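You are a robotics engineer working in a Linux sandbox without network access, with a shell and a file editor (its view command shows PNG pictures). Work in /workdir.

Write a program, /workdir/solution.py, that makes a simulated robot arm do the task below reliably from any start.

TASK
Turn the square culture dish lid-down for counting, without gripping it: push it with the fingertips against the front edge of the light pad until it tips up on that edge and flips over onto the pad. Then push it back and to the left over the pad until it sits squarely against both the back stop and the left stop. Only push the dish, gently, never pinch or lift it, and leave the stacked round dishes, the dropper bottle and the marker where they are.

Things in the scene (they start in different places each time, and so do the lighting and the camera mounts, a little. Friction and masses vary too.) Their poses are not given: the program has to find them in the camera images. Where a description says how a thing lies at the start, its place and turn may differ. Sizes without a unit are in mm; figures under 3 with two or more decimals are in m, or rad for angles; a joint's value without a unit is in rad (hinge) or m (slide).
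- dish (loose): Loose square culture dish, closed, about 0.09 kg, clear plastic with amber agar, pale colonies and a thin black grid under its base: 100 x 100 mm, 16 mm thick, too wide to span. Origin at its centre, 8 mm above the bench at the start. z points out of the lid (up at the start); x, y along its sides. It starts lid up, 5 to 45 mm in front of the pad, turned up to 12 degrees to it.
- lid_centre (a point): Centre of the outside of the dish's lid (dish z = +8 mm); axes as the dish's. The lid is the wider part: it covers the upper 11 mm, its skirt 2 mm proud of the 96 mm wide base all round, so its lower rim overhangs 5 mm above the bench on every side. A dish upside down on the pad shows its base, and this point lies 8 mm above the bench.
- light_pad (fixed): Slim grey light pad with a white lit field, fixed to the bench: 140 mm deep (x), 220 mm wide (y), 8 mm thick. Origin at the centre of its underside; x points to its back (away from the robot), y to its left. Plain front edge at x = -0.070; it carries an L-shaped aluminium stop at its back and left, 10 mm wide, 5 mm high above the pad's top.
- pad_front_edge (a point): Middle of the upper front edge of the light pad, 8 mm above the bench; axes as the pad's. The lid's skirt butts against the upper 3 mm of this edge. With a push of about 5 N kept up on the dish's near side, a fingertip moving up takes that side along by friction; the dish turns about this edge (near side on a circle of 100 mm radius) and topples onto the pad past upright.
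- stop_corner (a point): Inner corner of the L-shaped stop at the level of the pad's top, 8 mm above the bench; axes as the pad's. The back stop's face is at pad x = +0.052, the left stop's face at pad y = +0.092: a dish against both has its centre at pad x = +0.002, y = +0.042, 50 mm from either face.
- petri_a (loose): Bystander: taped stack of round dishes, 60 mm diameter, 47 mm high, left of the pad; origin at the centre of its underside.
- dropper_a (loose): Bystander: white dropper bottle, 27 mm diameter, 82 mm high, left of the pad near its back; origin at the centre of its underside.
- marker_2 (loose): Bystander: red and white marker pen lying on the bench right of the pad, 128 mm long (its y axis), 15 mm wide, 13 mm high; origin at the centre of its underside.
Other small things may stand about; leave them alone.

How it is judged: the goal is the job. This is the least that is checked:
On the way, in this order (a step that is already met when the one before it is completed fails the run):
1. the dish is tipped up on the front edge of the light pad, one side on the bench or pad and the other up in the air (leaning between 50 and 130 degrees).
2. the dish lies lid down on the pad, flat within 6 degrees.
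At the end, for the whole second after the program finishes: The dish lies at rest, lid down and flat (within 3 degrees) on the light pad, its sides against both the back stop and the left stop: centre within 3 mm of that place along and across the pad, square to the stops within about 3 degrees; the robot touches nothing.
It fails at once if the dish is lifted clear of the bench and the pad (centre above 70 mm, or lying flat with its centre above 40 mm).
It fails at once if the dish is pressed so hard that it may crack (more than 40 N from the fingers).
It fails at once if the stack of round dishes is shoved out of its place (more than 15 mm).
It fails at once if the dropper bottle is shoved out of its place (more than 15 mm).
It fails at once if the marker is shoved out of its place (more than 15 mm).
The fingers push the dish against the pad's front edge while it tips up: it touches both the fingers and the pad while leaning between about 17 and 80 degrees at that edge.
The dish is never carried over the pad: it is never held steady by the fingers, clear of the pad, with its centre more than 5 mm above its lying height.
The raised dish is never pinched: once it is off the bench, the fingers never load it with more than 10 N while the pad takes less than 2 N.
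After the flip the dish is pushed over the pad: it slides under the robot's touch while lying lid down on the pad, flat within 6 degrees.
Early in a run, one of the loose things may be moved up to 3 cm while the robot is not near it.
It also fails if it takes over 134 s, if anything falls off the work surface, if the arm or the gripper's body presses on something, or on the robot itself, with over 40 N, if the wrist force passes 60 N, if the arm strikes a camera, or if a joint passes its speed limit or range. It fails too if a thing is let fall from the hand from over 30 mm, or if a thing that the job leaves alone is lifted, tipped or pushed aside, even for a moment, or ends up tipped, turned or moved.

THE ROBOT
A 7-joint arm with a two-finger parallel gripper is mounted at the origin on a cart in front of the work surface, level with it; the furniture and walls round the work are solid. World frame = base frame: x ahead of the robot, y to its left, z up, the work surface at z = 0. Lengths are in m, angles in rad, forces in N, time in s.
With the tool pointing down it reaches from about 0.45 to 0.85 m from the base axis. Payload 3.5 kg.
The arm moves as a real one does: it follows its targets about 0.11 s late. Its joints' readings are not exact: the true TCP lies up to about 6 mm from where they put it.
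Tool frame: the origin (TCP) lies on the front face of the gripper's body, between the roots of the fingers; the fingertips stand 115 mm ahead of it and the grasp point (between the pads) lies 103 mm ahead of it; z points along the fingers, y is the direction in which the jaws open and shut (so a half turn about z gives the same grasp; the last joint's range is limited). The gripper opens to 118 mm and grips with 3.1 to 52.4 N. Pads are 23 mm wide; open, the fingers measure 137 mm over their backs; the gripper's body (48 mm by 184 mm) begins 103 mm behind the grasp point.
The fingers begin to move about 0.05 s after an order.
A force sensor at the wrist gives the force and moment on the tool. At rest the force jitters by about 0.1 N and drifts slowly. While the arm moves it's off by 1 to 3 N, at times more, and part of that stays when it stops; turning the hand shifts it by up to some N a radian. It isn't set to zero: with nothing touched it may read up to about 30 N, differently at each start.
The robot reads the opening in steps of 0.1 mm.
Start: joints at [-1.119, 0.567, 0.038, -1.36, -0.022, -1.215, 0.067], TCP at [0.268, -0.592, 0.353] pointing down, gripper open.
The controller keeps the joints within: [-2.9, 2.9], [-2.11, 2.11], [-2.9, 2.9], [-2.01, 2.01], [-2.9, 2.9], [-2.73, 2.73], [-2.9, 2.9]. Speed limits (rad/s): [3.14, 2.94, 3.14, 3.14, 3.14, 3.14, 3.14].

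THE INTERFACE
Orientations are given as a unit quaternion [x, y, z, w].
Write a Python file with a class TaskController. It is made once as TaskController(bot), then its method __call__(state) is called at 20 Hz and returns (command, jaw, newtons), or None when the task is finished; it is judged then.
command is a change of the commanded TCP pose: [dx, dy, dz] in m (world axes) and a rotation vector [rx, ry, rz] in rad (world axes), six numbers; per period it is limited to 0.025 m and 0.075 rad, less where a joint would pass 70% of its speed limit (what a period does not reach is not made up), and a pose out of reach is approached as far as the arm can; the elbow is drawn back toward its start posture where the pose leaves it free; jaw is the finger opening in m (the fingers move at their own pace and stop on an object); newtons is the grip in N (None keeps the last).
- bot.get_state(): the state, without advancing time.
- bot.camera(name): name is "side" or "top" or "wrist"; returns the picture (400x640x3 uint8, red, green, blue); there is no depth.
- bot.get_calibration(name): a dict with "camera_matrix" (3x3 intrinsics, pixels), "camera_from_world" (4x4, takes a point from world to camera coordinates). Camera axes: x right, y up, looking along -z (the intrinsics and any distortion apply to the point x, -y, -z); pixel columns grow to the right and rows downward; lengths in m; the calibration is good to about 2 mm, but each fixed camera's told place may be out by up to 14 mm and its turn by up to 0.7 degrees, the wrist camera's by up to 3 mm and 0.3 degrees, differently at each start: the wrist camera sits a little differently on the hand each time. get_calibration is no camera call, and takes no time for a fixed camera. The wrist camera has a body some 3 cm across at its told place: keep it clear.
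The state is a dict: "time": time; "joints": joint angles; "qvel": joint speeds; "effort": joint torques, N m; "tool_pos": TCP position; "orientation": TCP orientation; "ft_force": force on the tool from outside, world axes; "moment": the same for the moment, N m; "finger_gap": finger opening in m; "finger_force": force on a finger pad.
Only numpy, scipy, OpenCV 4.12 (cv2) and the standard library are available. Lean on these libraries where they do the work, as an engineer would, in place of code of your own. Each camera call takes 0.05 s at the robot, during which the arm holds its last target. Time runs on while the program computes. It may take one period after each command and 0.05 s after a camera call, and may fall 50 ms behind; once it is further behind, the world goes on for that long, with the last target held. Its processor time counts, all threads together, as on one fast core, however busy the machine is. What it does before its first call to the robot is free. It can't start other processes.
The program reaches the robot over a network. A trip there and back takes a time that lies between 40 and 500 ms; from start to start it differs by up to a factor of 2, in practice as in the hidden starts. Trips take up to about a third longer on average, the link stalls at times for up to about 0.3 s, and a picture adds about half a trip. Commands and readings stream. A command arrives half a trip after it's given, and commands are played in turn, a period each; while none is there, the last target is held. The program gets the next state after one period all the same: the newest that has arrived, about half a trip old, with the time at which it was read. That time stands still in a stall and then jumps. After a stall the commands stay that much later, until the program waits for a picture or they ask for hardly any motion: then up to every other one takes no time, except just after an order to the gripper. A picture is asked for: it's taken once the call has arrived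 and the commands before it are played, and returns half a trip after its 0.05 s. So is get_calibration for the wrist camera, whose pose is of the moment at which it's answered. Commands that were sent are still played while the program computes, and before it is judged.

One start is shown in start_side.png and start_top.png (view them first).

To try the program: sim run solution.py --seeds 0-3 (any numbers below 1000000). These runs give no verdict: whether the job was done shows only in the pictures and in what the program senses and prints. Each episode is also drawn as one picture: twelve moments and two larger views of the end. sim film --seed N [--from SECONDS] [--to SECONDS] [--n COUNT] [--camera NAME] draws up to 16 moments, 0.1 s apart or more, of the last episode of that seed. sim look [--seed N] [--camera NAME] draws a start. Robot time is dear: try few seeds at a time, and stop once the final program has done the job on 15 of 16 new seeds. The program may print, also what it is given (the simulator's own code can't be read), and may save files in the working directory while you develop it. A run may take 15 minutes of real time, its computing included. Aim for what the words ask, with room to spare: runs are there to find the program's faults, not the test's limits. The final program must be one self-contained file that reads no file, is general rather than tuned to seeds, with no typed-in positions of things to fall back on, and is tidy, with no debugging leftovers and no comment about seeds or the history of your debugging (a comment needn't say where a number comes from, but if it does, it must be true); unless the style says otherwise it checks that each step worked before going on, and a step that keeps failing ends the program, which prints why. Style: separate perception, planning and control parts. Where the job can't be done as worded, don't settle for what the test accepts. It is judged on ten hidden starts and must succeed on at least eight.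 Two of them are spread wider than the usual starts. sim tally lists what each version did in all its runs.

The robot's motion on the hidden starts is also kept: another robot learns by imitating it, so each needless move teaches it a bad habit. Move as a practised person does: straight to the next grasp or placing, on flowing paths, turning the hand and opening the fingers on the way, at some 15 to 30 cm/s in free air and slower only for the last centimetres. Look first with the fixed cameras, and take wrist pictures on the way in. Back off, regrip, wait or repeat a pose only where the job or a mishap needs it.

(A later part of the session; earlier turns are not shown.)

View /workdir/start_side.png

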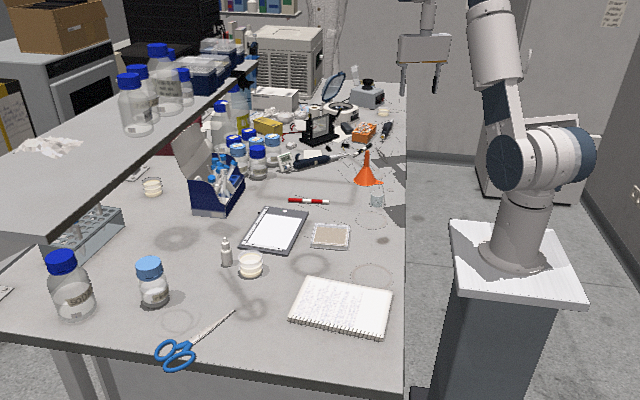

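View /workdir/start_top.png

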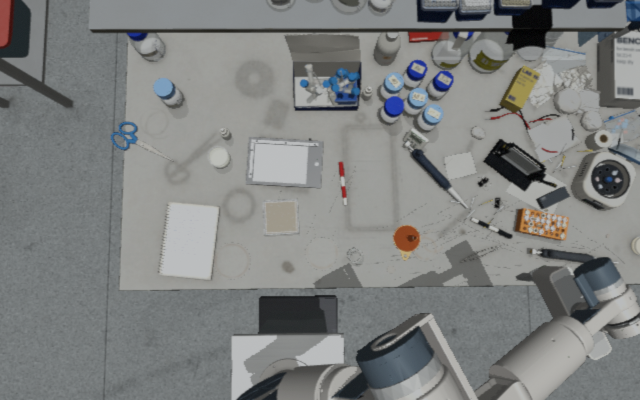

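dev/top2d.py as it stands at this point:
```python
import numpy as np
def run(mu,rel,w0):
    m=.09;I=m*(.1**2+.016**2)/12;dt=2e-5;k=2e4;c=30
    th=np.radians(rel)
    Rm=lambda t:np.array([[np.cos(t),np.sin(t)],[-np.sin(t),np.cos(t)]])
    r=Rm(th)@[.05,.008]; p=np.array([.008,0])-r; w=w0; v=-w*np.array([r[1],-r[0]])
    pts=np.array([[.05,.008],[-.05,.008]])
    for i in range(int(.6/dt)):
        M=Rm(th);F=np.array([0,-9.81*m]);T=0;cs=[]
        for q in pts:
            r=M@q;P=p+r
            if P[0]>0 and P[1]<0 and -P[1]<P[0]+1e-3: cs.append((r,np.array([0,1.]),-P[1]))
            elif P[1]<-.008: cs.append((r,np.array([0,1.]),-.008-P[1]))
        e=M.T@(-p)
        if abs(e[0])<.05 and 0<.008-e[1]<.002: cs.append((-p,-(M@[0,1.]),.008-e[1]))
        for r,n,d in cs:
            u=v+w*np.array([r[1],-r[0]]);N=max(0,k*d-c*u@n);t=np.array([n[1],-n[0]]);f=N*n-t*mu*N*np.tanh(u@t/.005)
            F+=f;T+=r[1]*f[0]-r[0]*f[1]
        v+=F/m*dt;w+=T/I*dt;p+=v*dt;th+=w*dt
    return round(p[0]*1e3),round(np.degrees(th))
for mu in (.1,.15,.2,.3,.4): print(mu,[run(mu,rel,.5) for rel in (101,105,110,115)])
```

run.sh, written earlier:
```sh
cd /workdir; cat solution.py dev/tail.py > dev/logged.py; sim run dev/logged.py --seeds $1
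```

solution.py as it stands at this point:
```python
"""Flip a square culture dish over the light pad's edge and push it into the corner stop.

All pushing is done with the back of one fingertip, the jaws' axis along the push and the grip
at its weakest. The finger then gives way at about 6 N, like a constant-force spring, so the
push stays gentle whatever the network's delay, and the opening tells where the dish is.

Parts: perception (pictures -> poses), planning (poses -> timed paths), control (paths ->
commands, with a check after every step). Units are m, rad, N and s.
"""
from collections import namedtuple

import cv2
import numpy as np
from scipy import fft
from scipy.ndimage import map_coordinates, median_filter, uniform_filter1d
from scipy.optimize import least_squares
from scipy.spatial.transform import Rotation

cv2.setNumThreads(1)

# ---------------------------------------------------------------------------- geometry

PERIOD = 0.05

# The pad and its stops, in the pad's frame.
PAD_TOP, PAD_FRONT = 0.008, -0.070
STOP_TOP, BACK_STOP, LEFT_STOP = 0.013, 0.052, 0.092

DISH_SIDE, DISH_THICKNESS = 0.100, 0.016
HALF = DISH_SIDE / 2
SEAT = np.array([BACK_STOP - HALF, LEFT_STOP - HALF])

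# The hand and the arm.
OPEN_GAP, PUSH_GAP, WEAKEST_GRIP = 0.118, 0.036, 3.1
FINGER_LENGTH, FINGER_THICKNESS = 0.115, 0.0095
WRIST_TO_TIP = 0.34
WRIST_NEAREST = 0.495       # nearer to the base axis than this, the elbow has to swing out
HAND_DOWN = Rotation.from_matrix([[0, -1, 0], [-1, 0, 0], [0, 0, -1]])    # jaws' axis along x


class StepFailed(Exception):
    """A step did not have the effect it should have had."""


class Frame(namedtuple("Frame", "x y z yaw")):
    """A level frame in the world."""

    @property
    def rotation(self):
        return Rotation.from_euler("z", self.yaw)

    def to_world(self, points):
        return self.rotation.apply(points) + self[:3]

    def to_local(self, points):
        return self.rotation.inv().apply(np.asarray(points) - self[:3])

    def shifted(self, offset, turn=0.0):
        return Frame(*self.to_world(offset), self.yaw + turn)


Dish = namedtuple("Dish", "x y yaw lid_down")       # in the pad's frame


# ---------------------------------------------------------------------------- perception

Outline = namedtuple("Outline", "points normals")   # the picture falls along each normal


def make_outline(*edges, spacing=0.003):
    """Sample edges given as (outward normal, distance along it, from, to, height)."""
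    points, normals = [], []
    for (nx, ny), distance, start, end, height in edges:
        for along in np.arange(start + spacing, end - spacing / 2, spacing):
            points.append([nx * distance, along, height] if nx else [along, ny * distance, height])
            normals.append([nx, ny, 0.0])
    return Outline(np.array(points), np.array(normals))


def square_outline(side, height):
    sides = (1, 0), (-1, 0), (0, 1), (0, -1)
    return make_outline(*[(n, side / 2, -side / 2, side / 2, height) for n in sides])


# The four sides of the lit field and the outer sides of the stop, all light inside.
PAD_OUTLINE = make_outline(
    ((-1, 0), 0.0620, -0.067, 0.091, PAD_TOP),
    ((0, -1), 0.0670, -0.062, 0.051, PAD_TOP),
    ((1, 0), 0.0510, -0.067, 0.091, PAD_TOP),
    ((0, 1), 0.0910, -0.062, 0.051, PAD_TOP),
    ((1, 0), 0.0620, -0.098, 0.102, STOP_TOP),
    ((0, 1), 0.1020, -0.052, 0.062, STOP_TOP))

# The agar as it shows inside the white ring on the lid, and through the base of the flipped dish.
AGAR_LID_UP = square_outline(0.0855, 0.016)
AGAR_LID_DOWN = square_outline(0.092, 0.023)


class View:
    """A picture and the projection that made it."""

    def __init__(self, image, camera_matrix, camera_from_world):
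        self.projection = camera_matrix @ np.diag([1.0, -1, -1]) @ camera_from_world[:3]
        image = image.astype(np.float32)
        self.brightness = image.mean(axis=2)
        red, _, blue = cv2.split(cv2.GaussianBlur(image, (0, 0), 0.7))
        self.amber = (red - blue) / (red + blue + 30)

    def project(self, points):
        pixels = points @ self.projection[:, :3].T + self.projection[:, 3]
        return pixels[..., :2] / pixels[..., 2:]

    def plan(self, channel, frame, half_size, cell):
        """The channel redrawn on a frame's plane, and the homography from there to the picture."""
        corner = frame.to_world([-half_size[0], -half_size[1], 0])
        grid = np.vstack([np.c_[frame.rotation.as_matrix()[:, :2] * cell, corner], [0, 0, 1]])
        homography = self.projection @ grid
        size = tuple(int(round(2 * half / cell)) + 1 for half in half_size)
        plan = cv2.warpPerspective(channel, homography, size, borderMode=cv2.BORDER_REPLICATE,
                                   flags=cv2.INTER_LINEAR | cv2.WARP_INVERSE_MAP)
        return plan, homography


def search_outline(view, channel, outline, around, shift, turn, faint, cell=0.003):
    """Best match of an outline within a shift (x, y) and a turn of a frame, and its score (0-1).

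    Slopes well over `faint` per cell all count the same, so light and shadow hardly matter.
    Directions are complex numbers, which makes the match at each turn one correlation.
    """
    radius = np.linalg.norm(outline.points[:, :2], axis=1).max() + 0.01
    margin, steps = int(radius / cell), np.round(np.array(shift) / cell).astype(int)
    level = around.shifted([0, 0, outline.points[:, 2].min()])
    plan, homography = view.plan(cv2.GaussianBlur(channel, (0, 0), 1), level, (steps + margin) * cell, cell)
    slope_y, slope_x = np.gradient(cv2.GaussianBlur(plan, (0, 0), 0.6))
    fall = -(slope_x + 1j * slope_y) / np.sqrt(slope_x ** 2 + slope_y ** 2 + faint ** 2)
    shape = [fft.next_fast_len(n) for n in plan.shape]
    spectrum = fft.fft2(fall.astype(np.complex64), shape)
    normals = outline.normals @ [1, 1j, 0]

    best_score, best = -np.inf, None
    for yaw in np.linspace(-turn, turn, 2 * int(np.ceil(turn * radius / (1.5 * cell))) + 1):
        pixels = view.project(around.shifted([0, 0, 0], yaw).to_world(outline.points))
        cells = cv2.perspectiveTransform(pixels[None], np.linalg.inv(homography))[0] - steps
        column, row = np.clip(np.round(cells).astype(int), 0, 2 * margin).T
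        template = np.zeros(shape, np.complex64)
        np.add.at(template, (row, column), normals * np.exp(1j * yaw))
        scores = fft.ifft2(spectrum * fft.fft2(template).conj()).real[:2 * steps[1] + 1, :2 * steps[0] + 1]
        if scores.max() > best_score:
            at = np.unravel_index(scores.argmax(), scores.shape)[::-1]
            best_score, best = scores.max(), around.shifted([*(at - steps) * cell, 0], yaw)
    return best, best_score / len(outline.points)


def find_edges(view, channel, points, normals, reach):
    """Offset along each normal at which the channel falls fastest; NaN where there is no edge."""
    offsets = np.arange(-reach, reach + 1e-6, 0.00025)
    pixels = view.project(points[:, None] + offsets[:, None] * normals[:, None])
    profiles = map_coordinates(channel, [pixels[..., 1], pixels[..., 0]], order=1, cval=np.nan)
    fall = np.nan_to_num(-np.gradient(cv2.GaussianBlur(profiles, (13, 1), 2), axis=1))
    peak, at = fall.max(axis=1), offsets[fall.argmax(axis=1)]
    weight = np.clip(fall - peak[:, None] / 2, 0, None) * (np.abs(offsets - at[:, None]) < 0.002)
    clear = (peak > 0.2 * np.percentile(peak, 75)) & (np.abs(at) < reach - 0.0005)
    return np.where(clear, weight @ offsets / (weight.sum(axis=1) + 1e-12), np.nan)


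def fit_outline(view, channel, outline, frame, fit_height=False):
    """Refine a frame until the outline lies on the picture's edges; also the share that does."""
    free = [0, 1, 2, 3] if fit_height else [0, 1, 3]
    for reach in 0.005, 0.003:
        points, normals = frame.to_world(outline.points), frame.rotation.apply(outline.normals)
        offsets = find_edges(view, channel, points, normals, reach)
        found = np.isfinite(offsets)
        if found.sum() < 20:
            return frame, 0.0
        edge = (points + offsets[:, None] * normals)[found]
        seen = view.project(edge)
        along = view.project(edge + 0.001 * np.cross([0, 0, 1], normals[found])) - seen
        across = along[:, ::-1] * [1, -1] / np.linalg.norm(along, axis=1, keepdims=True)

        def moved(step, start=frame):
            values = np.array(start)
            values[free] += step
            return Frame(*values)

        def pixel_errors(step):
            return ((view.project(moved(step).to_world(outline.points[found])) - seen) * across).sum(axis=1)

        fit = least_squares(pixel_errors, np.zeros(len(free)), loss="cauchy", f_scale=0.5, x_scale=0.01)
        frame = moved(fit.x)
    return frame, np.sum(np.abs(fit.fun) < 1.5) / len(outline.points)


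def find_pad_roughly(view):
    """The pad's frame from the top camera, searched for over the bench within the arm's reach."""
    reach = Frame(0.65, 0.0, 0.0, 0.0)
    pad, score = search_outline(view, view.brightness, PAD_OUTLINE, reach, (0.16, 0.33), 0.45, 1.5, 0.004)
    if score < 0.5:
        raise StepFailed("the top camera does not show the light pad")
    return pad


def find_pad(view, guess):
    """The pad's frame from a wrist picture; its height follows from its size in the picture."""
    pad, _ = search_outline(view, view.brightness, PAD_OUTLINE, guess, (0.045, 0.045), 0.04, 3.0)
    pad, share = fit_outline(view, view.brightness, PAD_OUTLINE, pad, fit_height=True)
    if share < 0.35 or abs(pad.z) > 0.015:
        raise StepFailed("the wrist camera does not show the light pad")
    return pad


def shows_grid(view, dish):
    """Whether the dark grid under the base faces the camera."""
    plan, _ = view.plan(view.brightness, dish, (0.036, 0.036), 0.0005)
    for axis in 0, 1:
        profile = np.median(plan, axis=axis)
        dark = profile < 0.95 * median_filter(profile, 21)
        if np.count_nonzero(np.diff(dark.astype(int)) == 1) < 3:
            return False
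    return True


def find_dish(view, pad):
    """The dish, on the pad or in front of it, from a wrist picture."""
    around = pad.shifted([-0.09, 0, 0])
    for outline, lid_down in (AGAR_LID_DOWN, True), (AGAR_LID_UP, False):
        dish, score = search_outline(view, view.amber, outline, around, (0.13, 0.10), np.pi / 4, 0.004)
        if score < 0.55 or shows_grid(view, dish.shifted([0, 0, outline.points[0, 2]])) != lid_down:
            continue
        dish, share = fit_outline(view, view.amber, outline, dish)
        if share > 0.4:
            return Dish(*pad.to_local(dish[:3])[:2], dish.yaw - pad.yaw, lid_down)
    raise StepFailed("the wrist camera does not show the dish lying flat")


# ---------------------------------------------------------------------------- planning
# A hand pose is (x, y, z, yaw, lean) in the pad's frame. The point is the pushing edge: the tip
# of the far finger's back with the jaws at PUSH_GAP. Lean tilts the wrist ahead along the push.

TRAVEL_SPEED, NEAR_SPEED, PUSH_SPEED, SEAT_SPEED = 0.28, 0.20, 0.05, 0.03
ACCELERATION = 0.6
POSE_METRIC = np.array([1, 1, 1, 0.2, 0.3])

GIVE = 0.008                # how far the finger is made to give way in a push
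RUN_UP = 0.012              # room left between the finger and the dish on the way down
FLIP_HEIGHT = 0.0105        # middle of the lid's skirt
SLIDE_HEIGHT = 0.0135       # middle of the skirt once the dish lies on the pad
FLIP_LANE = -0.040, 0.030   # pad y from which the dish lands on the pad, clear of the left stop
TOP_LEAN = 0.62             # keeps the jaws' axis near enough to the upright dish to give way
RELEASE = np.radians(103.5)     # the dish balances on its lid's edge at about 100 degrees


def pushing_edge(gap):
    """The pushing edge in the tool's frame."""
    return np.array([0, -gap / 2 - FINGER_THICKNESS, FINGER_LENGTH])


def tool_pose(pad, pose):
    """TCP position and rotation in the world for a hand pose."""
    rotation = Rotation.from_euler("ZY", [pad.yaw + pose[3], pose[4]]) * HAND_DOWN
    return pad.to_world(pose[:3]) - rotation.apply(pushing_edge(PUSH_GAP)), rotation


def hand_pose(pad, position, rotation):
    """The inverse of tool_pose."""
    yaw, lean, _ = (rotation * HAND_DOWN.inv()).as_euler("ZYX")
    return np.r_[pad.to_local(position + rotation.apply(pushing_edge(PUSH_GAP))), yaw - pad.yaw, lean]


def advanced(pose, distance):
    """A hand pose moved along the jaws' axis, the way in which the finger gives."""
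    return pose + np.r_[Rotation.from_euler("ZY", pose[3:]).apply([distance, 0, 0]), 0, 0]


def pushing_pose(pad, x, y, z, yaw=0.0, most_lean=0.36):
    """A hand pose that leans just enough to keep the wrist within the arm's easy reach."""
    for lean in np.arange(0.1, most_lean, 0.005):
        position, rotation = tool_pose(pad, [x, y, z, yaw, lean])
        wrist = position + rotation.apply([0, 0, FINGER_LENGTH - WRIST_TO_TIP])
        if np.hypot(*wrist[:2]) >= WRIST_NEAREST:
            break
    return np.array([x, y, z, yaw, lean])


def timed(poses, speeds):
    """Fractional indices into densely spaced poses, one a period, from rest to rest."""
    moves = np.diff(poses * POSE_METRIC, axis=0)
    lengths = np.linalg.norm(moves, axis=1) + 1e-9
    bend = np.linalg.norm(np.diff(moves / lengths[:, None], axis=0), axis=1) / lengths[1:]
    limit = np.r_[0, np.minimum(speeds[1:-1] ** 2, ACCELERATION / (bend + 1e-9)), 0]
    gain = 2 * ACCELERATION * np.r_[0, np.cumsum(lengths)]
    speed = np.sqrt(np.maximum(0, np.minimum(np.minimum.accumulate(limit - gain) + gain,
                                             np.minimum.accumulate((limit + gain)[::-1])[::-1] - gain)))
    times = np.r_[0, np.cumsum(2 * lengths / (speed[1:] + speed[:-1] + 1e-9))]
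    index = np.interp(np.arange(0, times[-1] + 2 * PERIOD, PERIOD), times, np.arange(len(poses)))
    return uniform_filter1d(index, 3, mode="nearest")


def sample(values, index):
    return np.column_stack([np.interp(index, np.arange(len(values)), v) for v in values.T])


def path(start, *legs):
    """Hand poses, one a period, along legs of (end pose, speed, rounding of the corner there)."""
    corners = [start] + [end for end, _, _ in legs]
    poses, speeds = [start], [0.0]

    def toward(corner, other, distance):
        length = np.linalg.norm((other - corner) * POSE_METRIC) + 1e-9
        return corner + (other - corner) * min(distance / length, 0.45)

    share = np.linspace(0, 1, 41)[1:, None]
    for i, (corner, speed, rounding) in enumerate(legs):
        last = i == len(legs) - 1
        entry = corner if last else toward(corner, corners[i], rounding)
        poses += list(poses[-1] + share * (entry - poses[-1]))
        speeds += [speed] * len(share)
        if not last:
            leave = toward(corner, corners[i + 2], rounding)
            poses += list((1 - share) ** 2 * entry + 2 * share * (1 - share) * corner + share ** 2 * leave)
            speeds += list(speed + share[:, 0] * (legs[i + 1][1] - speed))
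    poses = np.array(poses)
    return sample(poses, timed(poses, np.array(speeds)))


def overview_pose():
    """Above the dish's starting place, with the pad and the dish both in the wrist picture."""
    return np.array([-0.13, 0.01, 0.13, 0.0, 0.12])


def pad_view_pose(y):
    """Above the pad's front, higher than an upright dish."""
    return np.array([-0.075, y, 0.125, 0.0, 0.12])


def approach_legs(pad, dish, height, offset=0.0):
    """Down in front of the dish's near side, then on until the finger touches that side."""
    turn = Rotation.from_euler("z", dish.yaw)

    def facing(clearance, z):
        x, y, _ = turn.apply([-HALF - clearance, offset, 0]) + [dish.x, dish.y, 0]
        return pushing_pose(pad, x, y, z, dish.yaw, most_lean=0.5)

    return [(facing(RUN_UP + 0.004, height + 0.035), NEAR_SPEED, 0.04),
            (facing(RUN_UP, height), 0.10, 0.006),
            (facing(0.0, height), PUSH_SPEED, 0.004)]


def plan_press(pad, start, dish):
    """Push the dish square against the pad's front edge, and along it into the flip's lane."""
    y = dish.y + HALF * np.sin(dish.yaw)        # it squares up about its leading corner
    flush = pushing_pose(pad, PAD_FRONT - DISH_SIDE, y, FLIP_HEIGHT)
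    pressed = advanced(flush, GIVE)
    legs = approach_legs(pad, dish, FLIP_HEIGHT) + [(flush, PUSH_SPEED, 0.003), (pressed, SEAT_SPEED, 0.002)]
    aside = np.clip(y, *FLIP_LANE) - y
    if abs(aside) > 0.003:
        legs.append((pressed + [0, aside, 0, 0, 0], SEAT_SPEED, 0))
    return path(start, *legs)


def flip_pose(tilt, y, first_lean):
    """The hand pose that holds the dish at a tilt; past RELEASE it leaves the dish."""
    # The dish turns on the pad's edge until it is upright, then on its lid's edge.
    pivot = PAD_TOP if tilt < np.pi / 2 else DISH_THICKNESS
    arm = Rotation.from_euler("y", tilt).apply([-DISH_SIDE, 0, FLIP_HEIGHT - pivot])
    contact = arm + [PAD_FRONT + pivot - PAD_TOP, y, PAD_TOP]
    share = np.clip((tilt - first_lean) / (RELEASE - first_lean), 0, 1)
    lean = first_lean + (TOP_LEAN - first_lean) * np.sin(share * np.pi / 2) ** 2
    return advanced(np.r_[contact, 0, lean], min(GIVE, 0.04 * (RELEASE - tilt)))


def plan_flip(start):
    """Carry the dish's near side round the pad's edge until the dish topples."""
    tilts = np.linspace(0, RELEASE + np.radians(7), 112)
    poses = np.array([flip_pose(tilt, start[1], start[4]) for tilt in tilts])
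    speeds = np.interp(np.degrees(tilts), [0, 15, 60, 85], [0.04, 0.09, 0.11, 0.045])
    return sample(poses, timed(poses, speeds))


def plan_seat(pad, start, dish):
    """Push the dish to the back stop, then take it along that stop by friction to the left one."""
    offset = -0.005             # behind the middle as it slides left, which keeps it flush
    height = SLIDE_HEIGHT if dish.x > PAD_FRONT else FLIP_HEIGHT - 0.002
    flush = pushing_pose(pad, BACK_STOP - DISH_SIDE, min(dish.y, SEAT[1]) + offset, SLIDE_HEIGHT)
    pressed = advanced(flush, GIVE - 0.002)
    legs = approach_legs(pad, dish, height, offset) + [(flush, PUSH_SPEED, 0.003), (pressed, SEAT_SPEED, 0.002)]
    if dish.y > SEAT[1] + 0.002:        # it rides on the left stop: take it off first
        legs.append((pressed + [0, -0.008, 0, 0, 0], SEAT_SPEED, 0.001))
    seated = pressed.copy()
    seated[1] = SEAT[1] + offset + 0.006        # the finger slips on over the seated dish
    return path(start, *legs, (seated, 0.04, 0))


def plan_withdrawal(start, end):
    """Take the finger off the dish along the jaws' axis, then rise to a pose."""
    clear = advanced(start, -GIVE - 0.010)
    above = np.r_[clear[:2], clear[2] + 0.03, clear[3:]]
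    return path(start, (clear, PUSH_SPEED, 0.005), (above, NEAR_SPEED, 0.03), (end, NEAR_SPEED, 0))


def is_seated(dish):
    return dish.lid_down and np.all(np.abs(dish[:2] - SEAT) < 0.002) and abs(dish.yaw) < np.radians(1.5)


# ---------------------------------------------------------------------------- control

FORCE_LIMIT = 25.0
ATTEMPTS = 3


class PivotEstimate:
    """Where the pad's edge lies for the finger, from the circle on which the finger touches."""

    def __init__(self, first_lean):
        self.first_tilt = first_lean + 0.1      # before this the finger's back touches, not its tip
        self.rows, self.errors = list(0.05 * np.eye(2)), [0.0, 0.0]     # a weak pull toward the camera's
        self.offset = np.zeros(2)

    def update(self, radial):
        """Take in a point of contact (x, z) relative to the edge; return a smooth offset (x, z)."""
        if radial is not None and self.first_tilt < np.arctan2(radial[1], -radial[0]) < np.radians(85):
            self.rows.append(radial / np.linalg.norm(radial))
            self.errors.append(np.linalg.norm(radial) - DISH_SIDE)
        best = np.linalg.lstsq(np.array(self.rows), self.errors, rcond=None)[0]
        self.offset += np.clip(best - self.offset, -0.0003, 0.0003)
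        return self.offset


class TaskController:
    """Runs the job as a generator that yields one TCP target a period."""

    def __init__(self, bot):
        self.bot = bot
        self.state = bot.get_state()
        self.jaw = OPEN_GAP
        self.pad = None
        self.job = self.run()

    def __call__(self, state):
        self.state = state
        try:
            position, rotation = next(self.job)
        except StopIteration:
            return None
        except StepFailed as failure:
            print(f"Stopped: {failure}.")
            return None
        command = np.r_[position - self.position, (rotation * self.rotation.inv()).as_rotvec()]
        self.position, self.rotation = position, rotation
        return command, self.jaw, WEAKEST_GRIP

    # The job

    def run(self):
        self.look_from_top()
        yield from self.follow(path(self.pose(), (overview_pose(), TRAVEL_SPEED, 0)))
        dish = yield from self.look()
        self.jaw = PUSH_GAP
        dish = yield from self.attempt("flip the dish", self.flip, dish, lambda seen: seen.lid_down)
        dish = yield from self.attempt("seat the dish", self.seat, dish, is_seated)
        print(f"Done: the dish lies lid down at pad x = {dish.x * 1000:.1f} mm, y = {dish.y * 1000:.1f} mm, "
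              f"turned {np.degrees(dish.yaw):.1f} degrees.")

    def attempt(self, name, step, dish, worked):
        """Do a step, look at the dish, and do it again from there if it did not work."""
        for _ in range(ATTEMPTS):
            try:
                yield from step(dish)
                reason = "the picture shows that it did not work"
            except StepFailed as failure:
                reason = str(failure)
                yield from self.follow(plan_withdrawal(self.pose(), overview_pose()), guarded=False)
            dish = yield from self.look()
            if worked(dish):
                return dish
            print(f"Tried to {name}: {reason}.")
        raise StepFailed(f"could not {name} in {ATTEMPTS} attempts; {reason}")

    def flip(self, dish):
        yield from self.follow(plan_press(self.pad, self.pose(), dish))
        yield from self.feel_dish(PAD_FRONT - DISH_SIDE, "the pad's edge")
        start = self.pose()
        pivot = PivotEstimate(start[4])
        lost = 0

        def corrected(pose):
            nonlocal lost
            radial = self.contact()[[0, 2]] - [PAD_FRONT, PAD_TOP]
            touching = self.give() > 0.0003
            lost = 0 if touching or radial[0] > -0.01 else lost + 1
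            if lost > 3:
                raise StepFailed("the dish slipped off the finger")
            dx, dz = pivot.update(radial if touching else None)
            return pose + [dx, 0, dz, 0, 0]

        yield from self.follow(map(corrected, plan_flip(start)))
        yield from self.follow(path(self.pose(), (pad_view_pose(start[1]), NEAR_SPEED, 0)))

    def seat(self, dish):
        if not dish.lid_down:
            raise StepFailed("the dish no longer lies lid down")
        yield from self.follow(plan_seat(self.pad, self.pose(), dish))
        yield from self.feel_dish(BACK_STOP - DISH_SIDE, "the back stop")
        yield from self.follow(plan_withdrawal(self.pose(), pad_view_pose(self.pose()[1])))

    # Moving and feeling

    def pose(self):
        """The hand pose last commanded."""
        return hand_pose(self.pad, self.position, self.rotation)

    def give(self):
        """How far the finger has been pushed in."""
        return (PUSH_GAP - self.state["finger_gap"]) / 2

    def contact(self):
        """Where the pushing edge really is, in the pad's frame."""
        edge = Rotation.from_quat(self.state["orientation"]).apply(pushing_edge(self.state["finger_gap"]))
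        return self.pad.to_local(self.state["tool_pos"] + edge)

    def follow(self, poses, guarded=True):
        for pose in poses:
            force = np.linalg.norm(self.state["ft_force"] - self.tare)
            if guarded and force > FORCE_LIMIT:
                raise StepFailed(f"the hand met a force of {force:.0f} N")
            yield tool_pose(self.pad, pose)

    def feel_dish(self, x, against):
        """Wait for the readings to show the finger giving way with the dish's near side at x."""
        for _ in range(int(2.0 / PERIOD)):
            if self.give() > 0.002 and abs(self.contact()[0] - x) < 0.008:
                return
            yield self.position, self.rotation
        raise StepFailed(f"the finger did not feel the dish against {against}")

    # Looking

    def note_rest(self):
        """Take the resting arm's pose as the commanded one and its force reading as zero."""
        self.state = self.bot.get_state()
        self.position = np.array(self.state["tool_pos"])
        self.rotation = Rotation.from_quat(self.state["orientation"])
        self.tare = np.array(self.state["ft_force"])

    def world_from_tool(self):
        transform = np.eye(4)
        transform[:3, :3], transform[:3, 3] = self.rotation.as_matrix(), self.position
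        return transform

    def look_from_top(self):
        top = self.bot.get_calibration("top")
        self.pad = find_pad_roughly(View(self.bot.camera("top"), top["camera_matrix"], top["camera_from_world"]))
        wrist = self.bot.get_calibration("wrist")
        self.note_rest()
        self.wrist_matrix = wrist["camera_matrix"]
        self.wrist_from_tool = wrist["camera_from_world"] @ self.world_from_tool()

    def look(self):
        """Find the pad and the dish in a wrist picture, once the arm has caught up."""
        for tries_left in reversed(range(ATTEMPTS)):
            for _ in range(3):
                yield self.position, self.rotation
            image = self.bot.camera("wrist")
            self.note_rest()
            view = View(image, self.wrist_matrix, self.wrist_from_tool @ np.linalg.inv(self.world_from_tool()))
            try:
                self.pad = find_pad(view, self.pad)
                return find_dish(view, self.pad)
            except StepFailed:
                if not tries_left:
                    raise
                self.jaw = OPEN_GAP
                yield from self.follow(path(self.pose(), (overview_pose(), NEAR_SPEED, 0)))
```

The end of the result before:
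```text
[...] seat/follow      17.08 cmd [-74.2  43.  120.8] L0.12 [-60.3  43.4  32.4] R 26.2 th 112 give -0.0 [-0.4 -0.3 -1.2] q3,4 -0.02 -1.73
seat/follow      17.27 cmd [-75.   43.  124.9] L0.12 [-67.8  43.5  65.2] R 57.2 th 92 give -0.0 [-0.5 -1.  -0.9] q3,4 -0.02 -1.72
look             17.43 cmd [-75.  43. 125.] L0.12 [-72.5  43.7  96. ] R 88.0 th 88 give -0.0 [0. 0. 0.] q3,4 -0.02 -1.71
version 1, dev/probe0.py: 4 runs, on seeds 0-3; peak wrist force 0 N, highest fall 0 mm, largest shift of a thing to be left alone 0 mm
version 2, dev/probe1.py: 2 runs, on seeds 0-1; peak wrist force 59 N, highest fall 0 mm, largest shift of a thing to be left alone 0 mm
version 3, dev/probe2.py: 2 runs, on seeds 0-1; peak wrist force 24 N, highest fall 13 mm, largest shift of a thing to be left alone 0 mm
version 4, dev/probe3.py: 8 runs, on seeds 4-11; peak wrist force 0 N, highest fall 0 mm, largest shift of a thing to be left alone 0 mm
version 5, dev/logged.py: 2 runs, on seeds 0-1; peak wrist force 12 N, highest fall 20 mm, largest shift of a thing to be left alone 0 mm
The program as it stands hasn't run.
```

```bash
cd /workdir; cat > dev/top2d.py <<'E'
import math
def run(mu,rel,w0,zc=0.):
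    m=.09;I=m*(.1**2+.016**2)/12;dt=2e-5;k=2e4;c=30
    th=math.radians(rel); h=.008+zc
    rot=lambda t,a,b:(math.cos(t)*a+math.sin(t)*b,-math.sin(t)*a+math.cos(t)*b)
    r=rot(th,.05,h); x,z=.008-r[0],-r[1]; w=w0; vx,vz=-w*r[1],w*r[0]; top=None; fall=0; tf=0
    for i in range(int(.7/dt)):
        Fx,Fz,T=0,-9.81*m,0;cs=[]
        for a in (.05,-.05):
            r=rot(th,a,h);X,Z=x+r[0],z+r[1]
            if X>0 and Z<0 and -Z<X+1e-3: cs.append((r,(0,1.),-Z))
        e=rot(-th,-x,-z)
        if abs(e[0])<.05 and 0<h-e[1]<.002: cs.append(((-x,-z),rot(th,0,-1.),h-e[1]))
        for r,n,d in cs:
            ux,uz=vx+w*r[1],vz-w*r[0];N=max(0,k*d-c*(ux*n[0]+uz*n[1]));t=(n[1],-n[0]);ft=-mu*N*math.tanh((ux*t[0]+uz*t[1])/.005)
            fx,fz=N*n[0]+ft*t[0],N*n[1]+ft*t[1];Fx+=fx;Fz+=fz;T+=r[1]*fx-r[0]*fz
        if math.hypot(Fx,Fz+9.81*m)<.05:
            if top is None: top=z;t0=i*dt
            if top-z>fall: fall=top-z; tf=t0
        else: top=None
        vx+=Fx/m*dt;vz+=Fz/m*dt;w+=T/I*dt;x+=vx*dt;z+=vz*dt;th+=w*dt
    return round(x*1e3),round(fall*1e3),round(tf,2)
for mu in (.15,.2,.25,.3,.4,.5,.7,1.): print(mu,[run(mu,rel,.3) for rel in (101,104,107,110,115)],run(mu,104,1.5))
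E
python3 dev/top2d.py; python3 - <<'E'
import pickle,numpy as np
for k in ('130628','130914'):
    d=pickle.load(open(f'/workdir/data/r_{k}.pkl','rb'))
    print([(round(p[2]['time'],2),p[2]['tool_pos'].round(5),np.abs(p[2]['qvel']).max().round(4)) for p in d['pics']]); print([(l['time'],l['tool_pos'].round(5),l['cp'].round(5)) for l in d['log'][:3]])
E
sim film --seed 1 --from 10.6 --to 11.8 --n 12 --camera side
```

```text
0.15 [(45, 9, 0.25), (44, 10, 0.19), (41, 10, 0.15), (37, 11, 0.12), (31, 13, 0.08)] (47, 9, 0.15)
0.2 [(54, 0, 0.35), (53, 2, 0.23), (51, 4, 0.19), (49, 6, 0.16), (41, 9, 0.11)] (55, 0, 0.25)
0.25 [(57, 0, 0.36), (57, 0, 0.31), (56, 0, 0.27), (55, 0, 0.25), (52, 0, 0.22)] (58, 0, 0.25)
0.3 [(59, 0, 0.36), (59, 0, 0.31), (58, 0, 0.28), (58, 0, 0.25), (56, 0, 0.22)] (59, 0, 0.26)
0.4 [(60, 0, 0.36), (60, 0, 0.31), (60, 0, 0.28), (60, 0, 0.26), (59, 0, 0.23)] (60, 0, 0.26)
0.5 [(60, 0, 0.36), (60, 0, 0.31), (60, 0, 0.28), (60, 0, 0.26), (60, 0, 0.23)] (60, 0, 0.26)
0.7 [(60, 0, 0.37), (60, 0, 0.31), (60, 0, 0.28), (60, 0, 0.26), (60, 0, 0.23)] (60, 0, 0.26)
1.0 [(60, 0, 0.37), (60, 0, 0.31), (60, 0, 0.28), (60, 0, 0.26), (59, 0, 0.23)] (60, 0, 0.26)
[(0.53, array([ 0.26787, -0.5921 ,  0.35256]), np.float64(0.0012)), (5.18, array([0.49051, 0.09495, 0.24839]), np.float64(0.003)), (13.93, array([0.53516, 0.10673, 0.24134]), np.float64(0.0049)), (18.65, array([0.53713, 0.12357, 0.24284]), np.float64(0.0022))]
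[(0.0, array([ 0.26787, -0.5921 ,  0.35256]), array([ 0.26818, -0.59078,  0.35238])), (1.0583, array([ 0.26787, -0.5921 ,  0.35256]), array([ 0.26891, -0.58842,  0.35202])), (1.15, array([ 0.26787, -0.5921 ,  0.35256]), array([ 0.27001, -0.58489,  0.35149]))]
[(0.35, array([ 0.26787, -0.5921 ,  0.35255]), np.float64(0.0004)), (4.33, array([0.49496, 0.03298, 0.24827]), np.float64(0.0042)), (12.92, array([0.55983, 0.02326, 0.23989]), np.float64(0.0078)), (18.07, array([0.55   , 0.06623, 0.24179]), np.float64(0.0025))]
[(0.0, array([ 0.26787, -0.5921 ,  0.35255]), array([ 0.26821, -0.59085,  0.35237])), (0.7333, array([ 0.26787, -0.5921 ,  0.35256]), array([ 0.26901, -0.58862,  0.352  ])), (0.7917, array([ 0.26787, -0.5921 ,  0.35256]), array([ 0.2702 , -0.58529,  0.35145]))]
picture: /workdir/pics/part_0_1.png
```

View /workdir/pics/part_0_1.png

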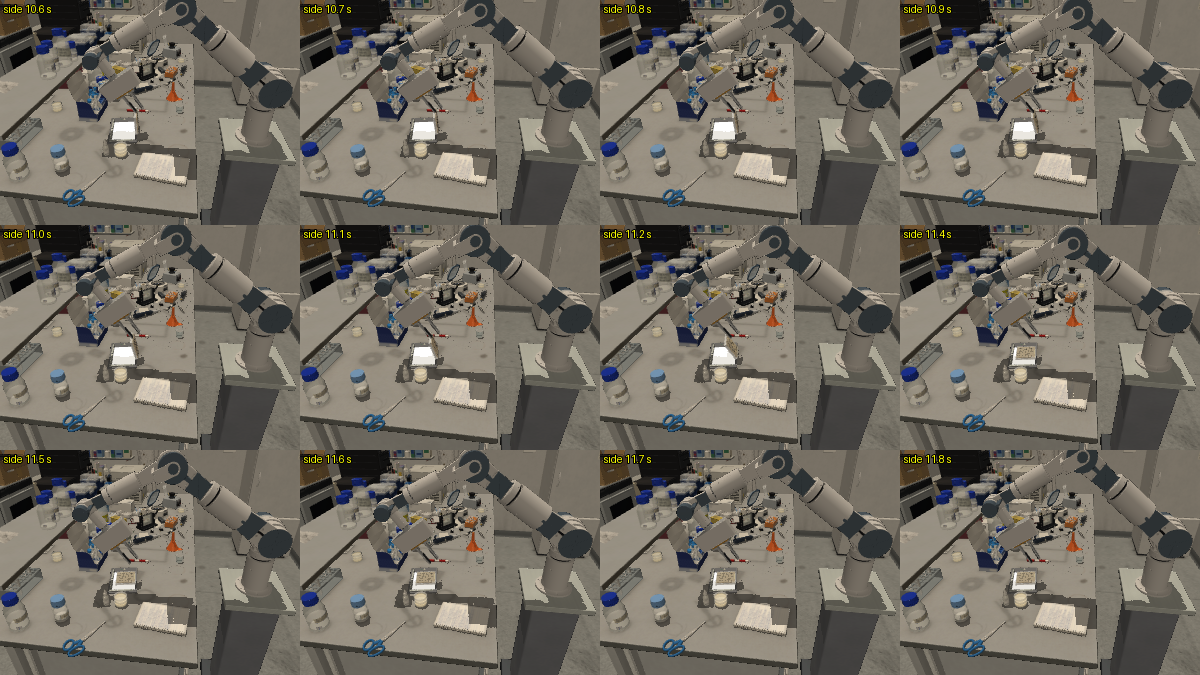

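```bash
cd /workdir; python3 - <<'E'
s=open('solution.py').read()
def rep(a,b):
    global s
    assert s.count(a)==1,a
    s=s.replace(a,b)
rep("RELEASE = np.radians(103.5) ","RELEASE = np.radians(105.0) ")
rep("""        self.pad = None
""","""        self.pad = None
        self.felt_height = None     # of the pad's frame, once the finger has felt it
""")
rep("""        yield from self.follow(map(corrected, plan_flip(start)))
""","""        yield from self.follow(map(corrected, plan_flip(start)))
        self.felt_height = self.pad.z + pivot.offset[1]
""")
a=s.index("    def note_rest(self):")
s=s[:a]+'''    def read_at_rest(self):
        """Zero the force reading of the resting arm; return its world-from-tool transform."""
        self.state = self.bot.get_state()
        self.tare = np.array(self.state["ft_force"])
        position, rotation = np.array(self.state["tool_pos"]), Rotation.from_quat(self.state["orientation"])
        if self.position is None or np.linalg.norm(position - self.position) > 0.006:
            self.position, self.rotation = position, rotation       # commands not reached are not made up
        return np.vstack([np.c_[rotation.as_matrix(), position], [0, 0, 0, 1]])

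    def look_from_top(self):
        top = self.bot.get_calibration("top")
        self.pad = find_pad_roughly(View(self.bot.camera("top"), top["camera_matrix"], top["camera_from_world"]))
        wrist = self.bot.get_calibration("wrist")
        self.wrist_matrix = wrist["camera_matrix"]
        self.wrist_from_tool = wrist["camera_from_world"] @ self.read_at_rest()

    def look(self):
        """Find the pad and the dish in a wrist picture, once the arm has caught up."""
        for tries_left in reversed(range(ATTEMPTS)):
            for _ in range(3):
                yield self.position, self.rotation
            image = self.bot.camera("wrist")
            view = View(image, self.wrist_matrix, self.wrist_from_tool @ np.linalg.inv(self.read_at_rest()))
            try:
                pad = find_pad(view, self.pad)
                dish = find_dish(view, pad)
            except StepFailed:
                if not tries_left:
                    raise
                self.jaw = OPEN_GAP
                yield from self.follow(path(self.pose(), (overview_pose(), NEAR_SPEED, 0)))
            else:
                self.pad = pad if self.felt_height is None else pad._replace(z=self.felt_height)
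                self.jaw = PUSH_GAP
                return dish
'''
rep("""        dish = yield from self.look()
        self.jaw = PUSH_GAP
""","""        dish = yield from self.look()
""")
rep("""        self.jaw = OPEN_GAP
        self.pad = None""","""        self.position = self.rotation = None        # the TCP pose last commanded
        self.jaw = OPEN_GAP
        self.pad = None""")
open('solution.py','w').write(s)
E
cat > dev/summ.py <<'E'
import pickle,sys,glob,os
sys.path.insert(0,'.')
from solution import *
import solution as S
np.set_printoptions(precision=1,suppress=True,linewidth=200)
fs=sorted(glob.glob('data/r_*'),key=os.path.getmtime)[-int(sys.argv[1]):]
for fn in fs:
    d=pickle.load(open(fn,'rb')); log=d['log']; rows=[]
    for l in log:
        if 'look' in l['tag'] or not rows: f0=l['ft_force']
        pad=Frame(*l['pad']); r=Rotation.from_quat(l['orientation']); e=pad.to_local(l['tool_pos']+r.apply(pushing_edge(l['finger_gap'])))
        h=hand_pose(pad,l['tool_pos'],r)
        rows.append(np.r_[l['time'],e*1e3,(PUSH_GAP-l['finger_gap'])*500,pad.rotation.inv().apply(l['ft_force']-f0),h[4],l['joints'][2],'flip' in l['tag'],'seat' in l['tag'],l['finger_force']])
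    A=np.array(rows); F=A[A[:,10]>0]; Z=A[A[:,11]>0]
    c=F[:,[1,3]]-[-70,8]; R=np.hypot(*c.T); th=np.degrees(np.arctan2(c[:,1],-c[:,0])); m=(F[:,4]>.3)&(th>30)&(th<85)
    if m.sum()<3: print(fn,'no arc'); continue
    o=np.linalg.lstsq(c[m]/R[m,None],R[m]-100,rcond=None)[0]
    i0=np.argmax(F[:,4]>.5); zc=F[i0,3]-o[1]
    i=np.nonzero(F[:,12]>.5)[0][-1]; ang=lambda i:90+np.degrees(np.arcsin((F[i,1]-o[0]+62+16-zc)/100))
    ig=np.nonzero(F[:,4]>.2)[0][-1]
    v=View(d['pics'][0][1],d['top']['camera_matrix'],d['top']['camera_from_world']); p=find_pad_roughly(v); p,_=fit_outline(v,v.brightness,PAD_OUTLINE,p)
    t,sc=search_outline(v,v.amber,AGAR_LID_UP,p.shifted([-.15,0,0]),(.06,.06),.4,.004)
    zs=Z[Z[:,4]>.5] if len(Z) else np.zeros((1,13))
    print(fn[7:-4],'padx %.2f lean %.2f q3 %.2f'%(log[-1]['pad'][0],F[i0,8],np.abs(A[:,9]).max()),'piv',o,'zc %.1f minz %.1f'%(zc,F[:,3].min()-o[1]),'give %.1f-%.1f'%(F[m,4].min(),F[:,4].max()),'stop@%.1f rel %.1f-%.1f'%(ang(ig),ang(i),ang(i+1)),'F %.1f'%np.linalg.norm(F[:,5:8],axis=1).max(),
      '| seat minz %.1f give %.1f Fy %.1f F %.1f'%(Z[:,3].min() if len(Z) else 0,zs[:,4].max(),zs[:,6].min(),np.linalg.norm(zs[:,5:8],axis=1).max()),'topdish',p.to_local(t[:3])[:2]*1e3)
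E
time bash dev/run.sh 4-11; python3 dev/summ.py 10; sim tally | tail -3
```

```text
seed 4: ran (20.45 s, 0.42 s of it while the program computed)
  peaks (forces smoothed over 0.04 s; joint_speed as a share of its limit): {'wrist_N': 13.23, 'joint_speed': 0.31}
  printed:
    pad [ 662.3  -19.6   -5.  -167.7] dish -148.6 0.3 -7.4 False
    pad [ 661.3  -18.3   -4.1 -168.5] dish -11.2 -7.8 -0.5 True
    pad [ 661.9  -20.6   -3.9 -167.3] dish 1.6 41.6 -0.0 True
    Done: the dish lies lid down at pad x = 1.6 mm, y = 41.6 mm, turned -0.0 degrees.
    key 128751 pivot [0.2  5.09]
seed 5: ran (20.82 s, 0.27 s of it while the program computed)
  peaks (forces smoothed over 0.04 s; joint_speed as a share of its limit): {'wrist_N': 12.03, 'joint_speed': 0.28}
  printed:
    pad [583.8 -19.4  -3.9 -90.8] dish -165.2 0.7 -10.4 False
    pad [582.3 -18.6  -2.7 -91. ] dish -11.7 -10.1 0.0 True
    pad [582.9 -20.6  -2.9 -89.4] dish 1.7 41.8 -0.0 True
    Done: the dish lies lid down at pad x = 1.7 mm, y = 41.8 mm, turned -0.0 degrees.
    key 131827 pivot [0.46 3.95]
seed 6: ran (18.96 s, 0.77 s of it while the program computed)
  peaks (forces smoothed over 0.04 s; joint_speed as a share of its limit): {'wrist_N': 11.65, 'joint_speed': 0.31}
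  printed:
    pad [ 5.649e+02 -4.430e+01 -1.000e-01 -5.250e+01] dish -137.0 9.5 -3.9 False
    pad [563.  -44.    1.3 -52.3] dish -12.1 6.4 0.2 True
    pad [563.7 -45.8   0.6 -51.6] dish 1.5 41.6 -0.0 True
    Done: the dish lies lid down at pad x = 1.5 mm, y = 41.6 mm, turned -0.0 degrees.
    key 133159 pivot [-0.53  0.06]
seed 7: ran (19.24 s, 0.33 s of it while the program computed)
  peaks (forces smoothed over 0.04 s; joint_speed as a share of its limit): {'wrist_N': 11.38, 'joint_speed': 0.28}
  printed:
    pad [ 586.   -77.7   -1.9 -110.7] dish -157.8 20.0 7.5 False
    pad [ 584.3  -77.3   -1.5 -110.4] dish -11.7 24.5 -0.2 True
    pad [ 585.   -78.8   -1.5 -109.6] dish 1.6 41.6 -0.1 True
    Done: the dish lies lid down at pad x = 1.6 mm, y = 41.6 mm, turned -0.1 degrees.
    key 129854 pivot [-1.58  1.85]
seed 8: ran (19.6 s, 0.47 s of it while the program computed)
  peaks (forces smoothed over 0.04 s; joint_speed as a share of its limit): {'wrist_N': 12.34, 'joint_speed': 0.31}
  printed:
    pad [655.4  42.6  -2.2 110.1] dish -140.4 0.8 -2.8 False
    pad [653.9  42.2  -1.2 110. ] dish -12.2 -3.6 -0.2 True
    pad [654.7  40.4  -1.7 110.4] dish 1.8 41.7 -0.0 True
    Done: the dish lies lid down at pad x = 1.8 mm, y = 41.7 mm, turned -0.0 degrees.
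    key 131469 pivot [-0.91  2.24]
seed 9: ran (19.35 s, 0.48 s of it while the program computed)
  peaks (forces smoothed over 0.04 s; joint_speed as a share of its limit): {'wrist_N': 12.36, 'joint_speed': 0.27}
  printed:
    pad [ 586.1 -157.2   -2.5  108.6] dish -145.2 20.6 9.6 False
    pad [ 584.8 -159.1   -0.8  107.9] dish -12.8 28.2 0.5 True
    pad [ 586.  -159.    -1.1  110.8] dish 1.5 41.7 -0.0 True
    Done: the dish lies lid down at pad x = 1.5 mm, y = 41.7 mm, turned -0.0 degrees.
    key 131891 pivot [0.82 2.35]
seed 10: ran (20.77 s, 0.42 s of it while the program computed)
  peaks (forces smoothed over 0.04 s; joint_speed as a share of its limit): {'wrist_N': 11.24, 'joint_speed': 0.29}
  printed:
    pad [ 620.1   48.3   -4.1 -142.3] dish -151.3 -9.1 7.9 False
    pad [ 619.4   48.9   -2.9 -140.1] dish -10.6 -0.9 -0.4 True
    pad [ 619.7   48.1   -3.2 -140.9] dish 1.6 41.6 -0.0 True
    Done: the dish lies lid down at pad x = 1.6 mm, y = 41.6 mm, turned -0.0 degrees.
    key 133154 pivot [-2.1   4.14]
seed 11: ran (19.34 s, 0.28 s of it while the program computed)
  peaks (forces smoothed over 0.04 s; joint_speed as a share of its limit): {'wrist_N': 12.18, 'joint_speed': 0.29}
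  printed:
    pad [ 626.7  -22.8   -4.2 -192.1] dish -162.6 21.6 -8.5 False
    pad [ 625.2  -22.3   -3.  -192.4] dish -12.2 14.3 0.1 True
    pad [ 626.2  -23.1   -2.8 -191.5] dish 1.6 41.7 -0.1 True
    Done: the dish lies lid down at pad x = 1.6 mm, y = 41.7 mm, turned -0.1 degrees.
    key 129138 pivot [1.63 4.25]
seed 4 drawn, picture: /workdir/pics/film_26_4.png
seed 5 drawn, picture: /workdir/pics/film_26_5.png
seed 6 drawn, picture: /workdir/pics/film_26_6.png
seed 7 drawn, picture: /workdir/pics/film_26_7.png
seed 8 drawn, picture: /workdir/pics/film_26_8.png
seed 9 drawn, picture: /workdir/pics/film_26_9.png
seed 10 drawn, picture: /workdir/pics/film_26_10.png
seed 11 drawn, picture: /workdir/pics/film_26_11.png
8 run
130628 padx 0.62 lean 0.16 q3 0.15 piv [0.7 0.9] zc 10.1 minz 7.8 give 3.5-7.3 stop@97.7 rel 100.1-101.3 F 12.2 | seat minz 11.7 give 5.0 Fy -5.0 F 10.0 topdish [-141.   21.]
130914 padx 0.65 lean 0.14 q3 0.09 piv [-2.3  2.1] zc 8.5 minz 6.6 give 3.6-11.1 stop@99.3 rel 100.7-102.8 F 11.9 | seat minz 11.7 give 9.1 Fy -5.6 F 9.7 topdish [-156.    3.]
133159 padx 0.56 lean 0.36 q3 0.26 piv [-0.5  0.1] zc 11.4 minz 9.5 give 2.7-4.7 stop@96.5 rel 99.9-101.2 F 10.7 | seat minz 12.4 give 3.1 Fy -6.1 F 9.1 topdish [-135.    9.]
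131827 padx 0.58 lean 0.33 q3 0.20 piv [0.6 4. ] zc 7.9 minz 5.5 give 2.3-7.6 stop@97.8 rel 101.3-103.2 F 12.2 | seat minz 12.4 give 3.5 Fy -6.6 F 8.9 topdish [-162.    3.]
128751 padx 0.66 lean 0.10 q3 0.16 piv [0.5 5.2] zc 6.4 minz 5.4 give 6.1-10.4 stop@105.5 rel 107.9-109.3 F 15.3 | seat minz 12.2 give 4.8 Fy -4.4 F 9.0 topdish [-144.    3.]
129854 padx 0.59 lean 0.31 q3 0.12 piv [-1.5  1.9] zc 9.7 minz 7.6 give 1.9-12.0 stop@92.2 rel 98.5-101.0 F 10.9 | seat minz 12.5 give 4.3 Fy -6.1 F 9.5 topdish [-156.   21.]
133154 padx 0.62 lean 0.21 q3 0.12 piv [-1.9  4.2] zc 7.5 minz 5.3 give 1.3-11.7 stop@92.6 rel 101.9-102.8 F 13.5 | seat minz 12.4 give 7.6 Fy -6.8 F 9.9 topdish [-150.   -9.]
131891 padx 0.59 lean 0.27 q3 0.19 piv [0.9 2.4] zc 9.0 minz 7.5 give 2.7-9.4 stop@94.9 rel 101.5-102.2 F 11.1 | seat minz 11.8 give 5.4 Fy -6.0 F 9.4 topdish [-144.   24.]
131469 padx 0.65 lean 0.11 q3 0.12 piv [-0.7  2.4] zc 9.3 minz 7.4 give 3.3-7.0 stop@99.0 rel 102.6-103.7 F 12.8 | seat minz 12.2 give 5.3 Fy -6.6 F 9.2 topdish [-141.    0.]
129138 padx 0.63 lean 0.18 q3 0.13 piv [1.9 4.4] zc 8.0 minz 5.1 give 2.5-7.4 stop@97.3 rel 101.2-102.5 F 12.0 | seat minz 12.3 give 2.8 Fy -5.2 F 8.7 topdish [-159.   21.]
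version 5, dev/logged.py: 2 runs, on seeds 0-1; peak wrist force 12 N, highest fall 20 mm, largest shift of a thing to be left alone 0 mm
version 6, dev/logged.py: 8 runs, on seeds 4-11; peak wrist force 13 N, highest fall 20 mm, largest shift of a thing to be left alone 0 mm
The program as it stands hasn't run.

real	4m44.994s
user	0m0.072s
sys	0m0.012s
```

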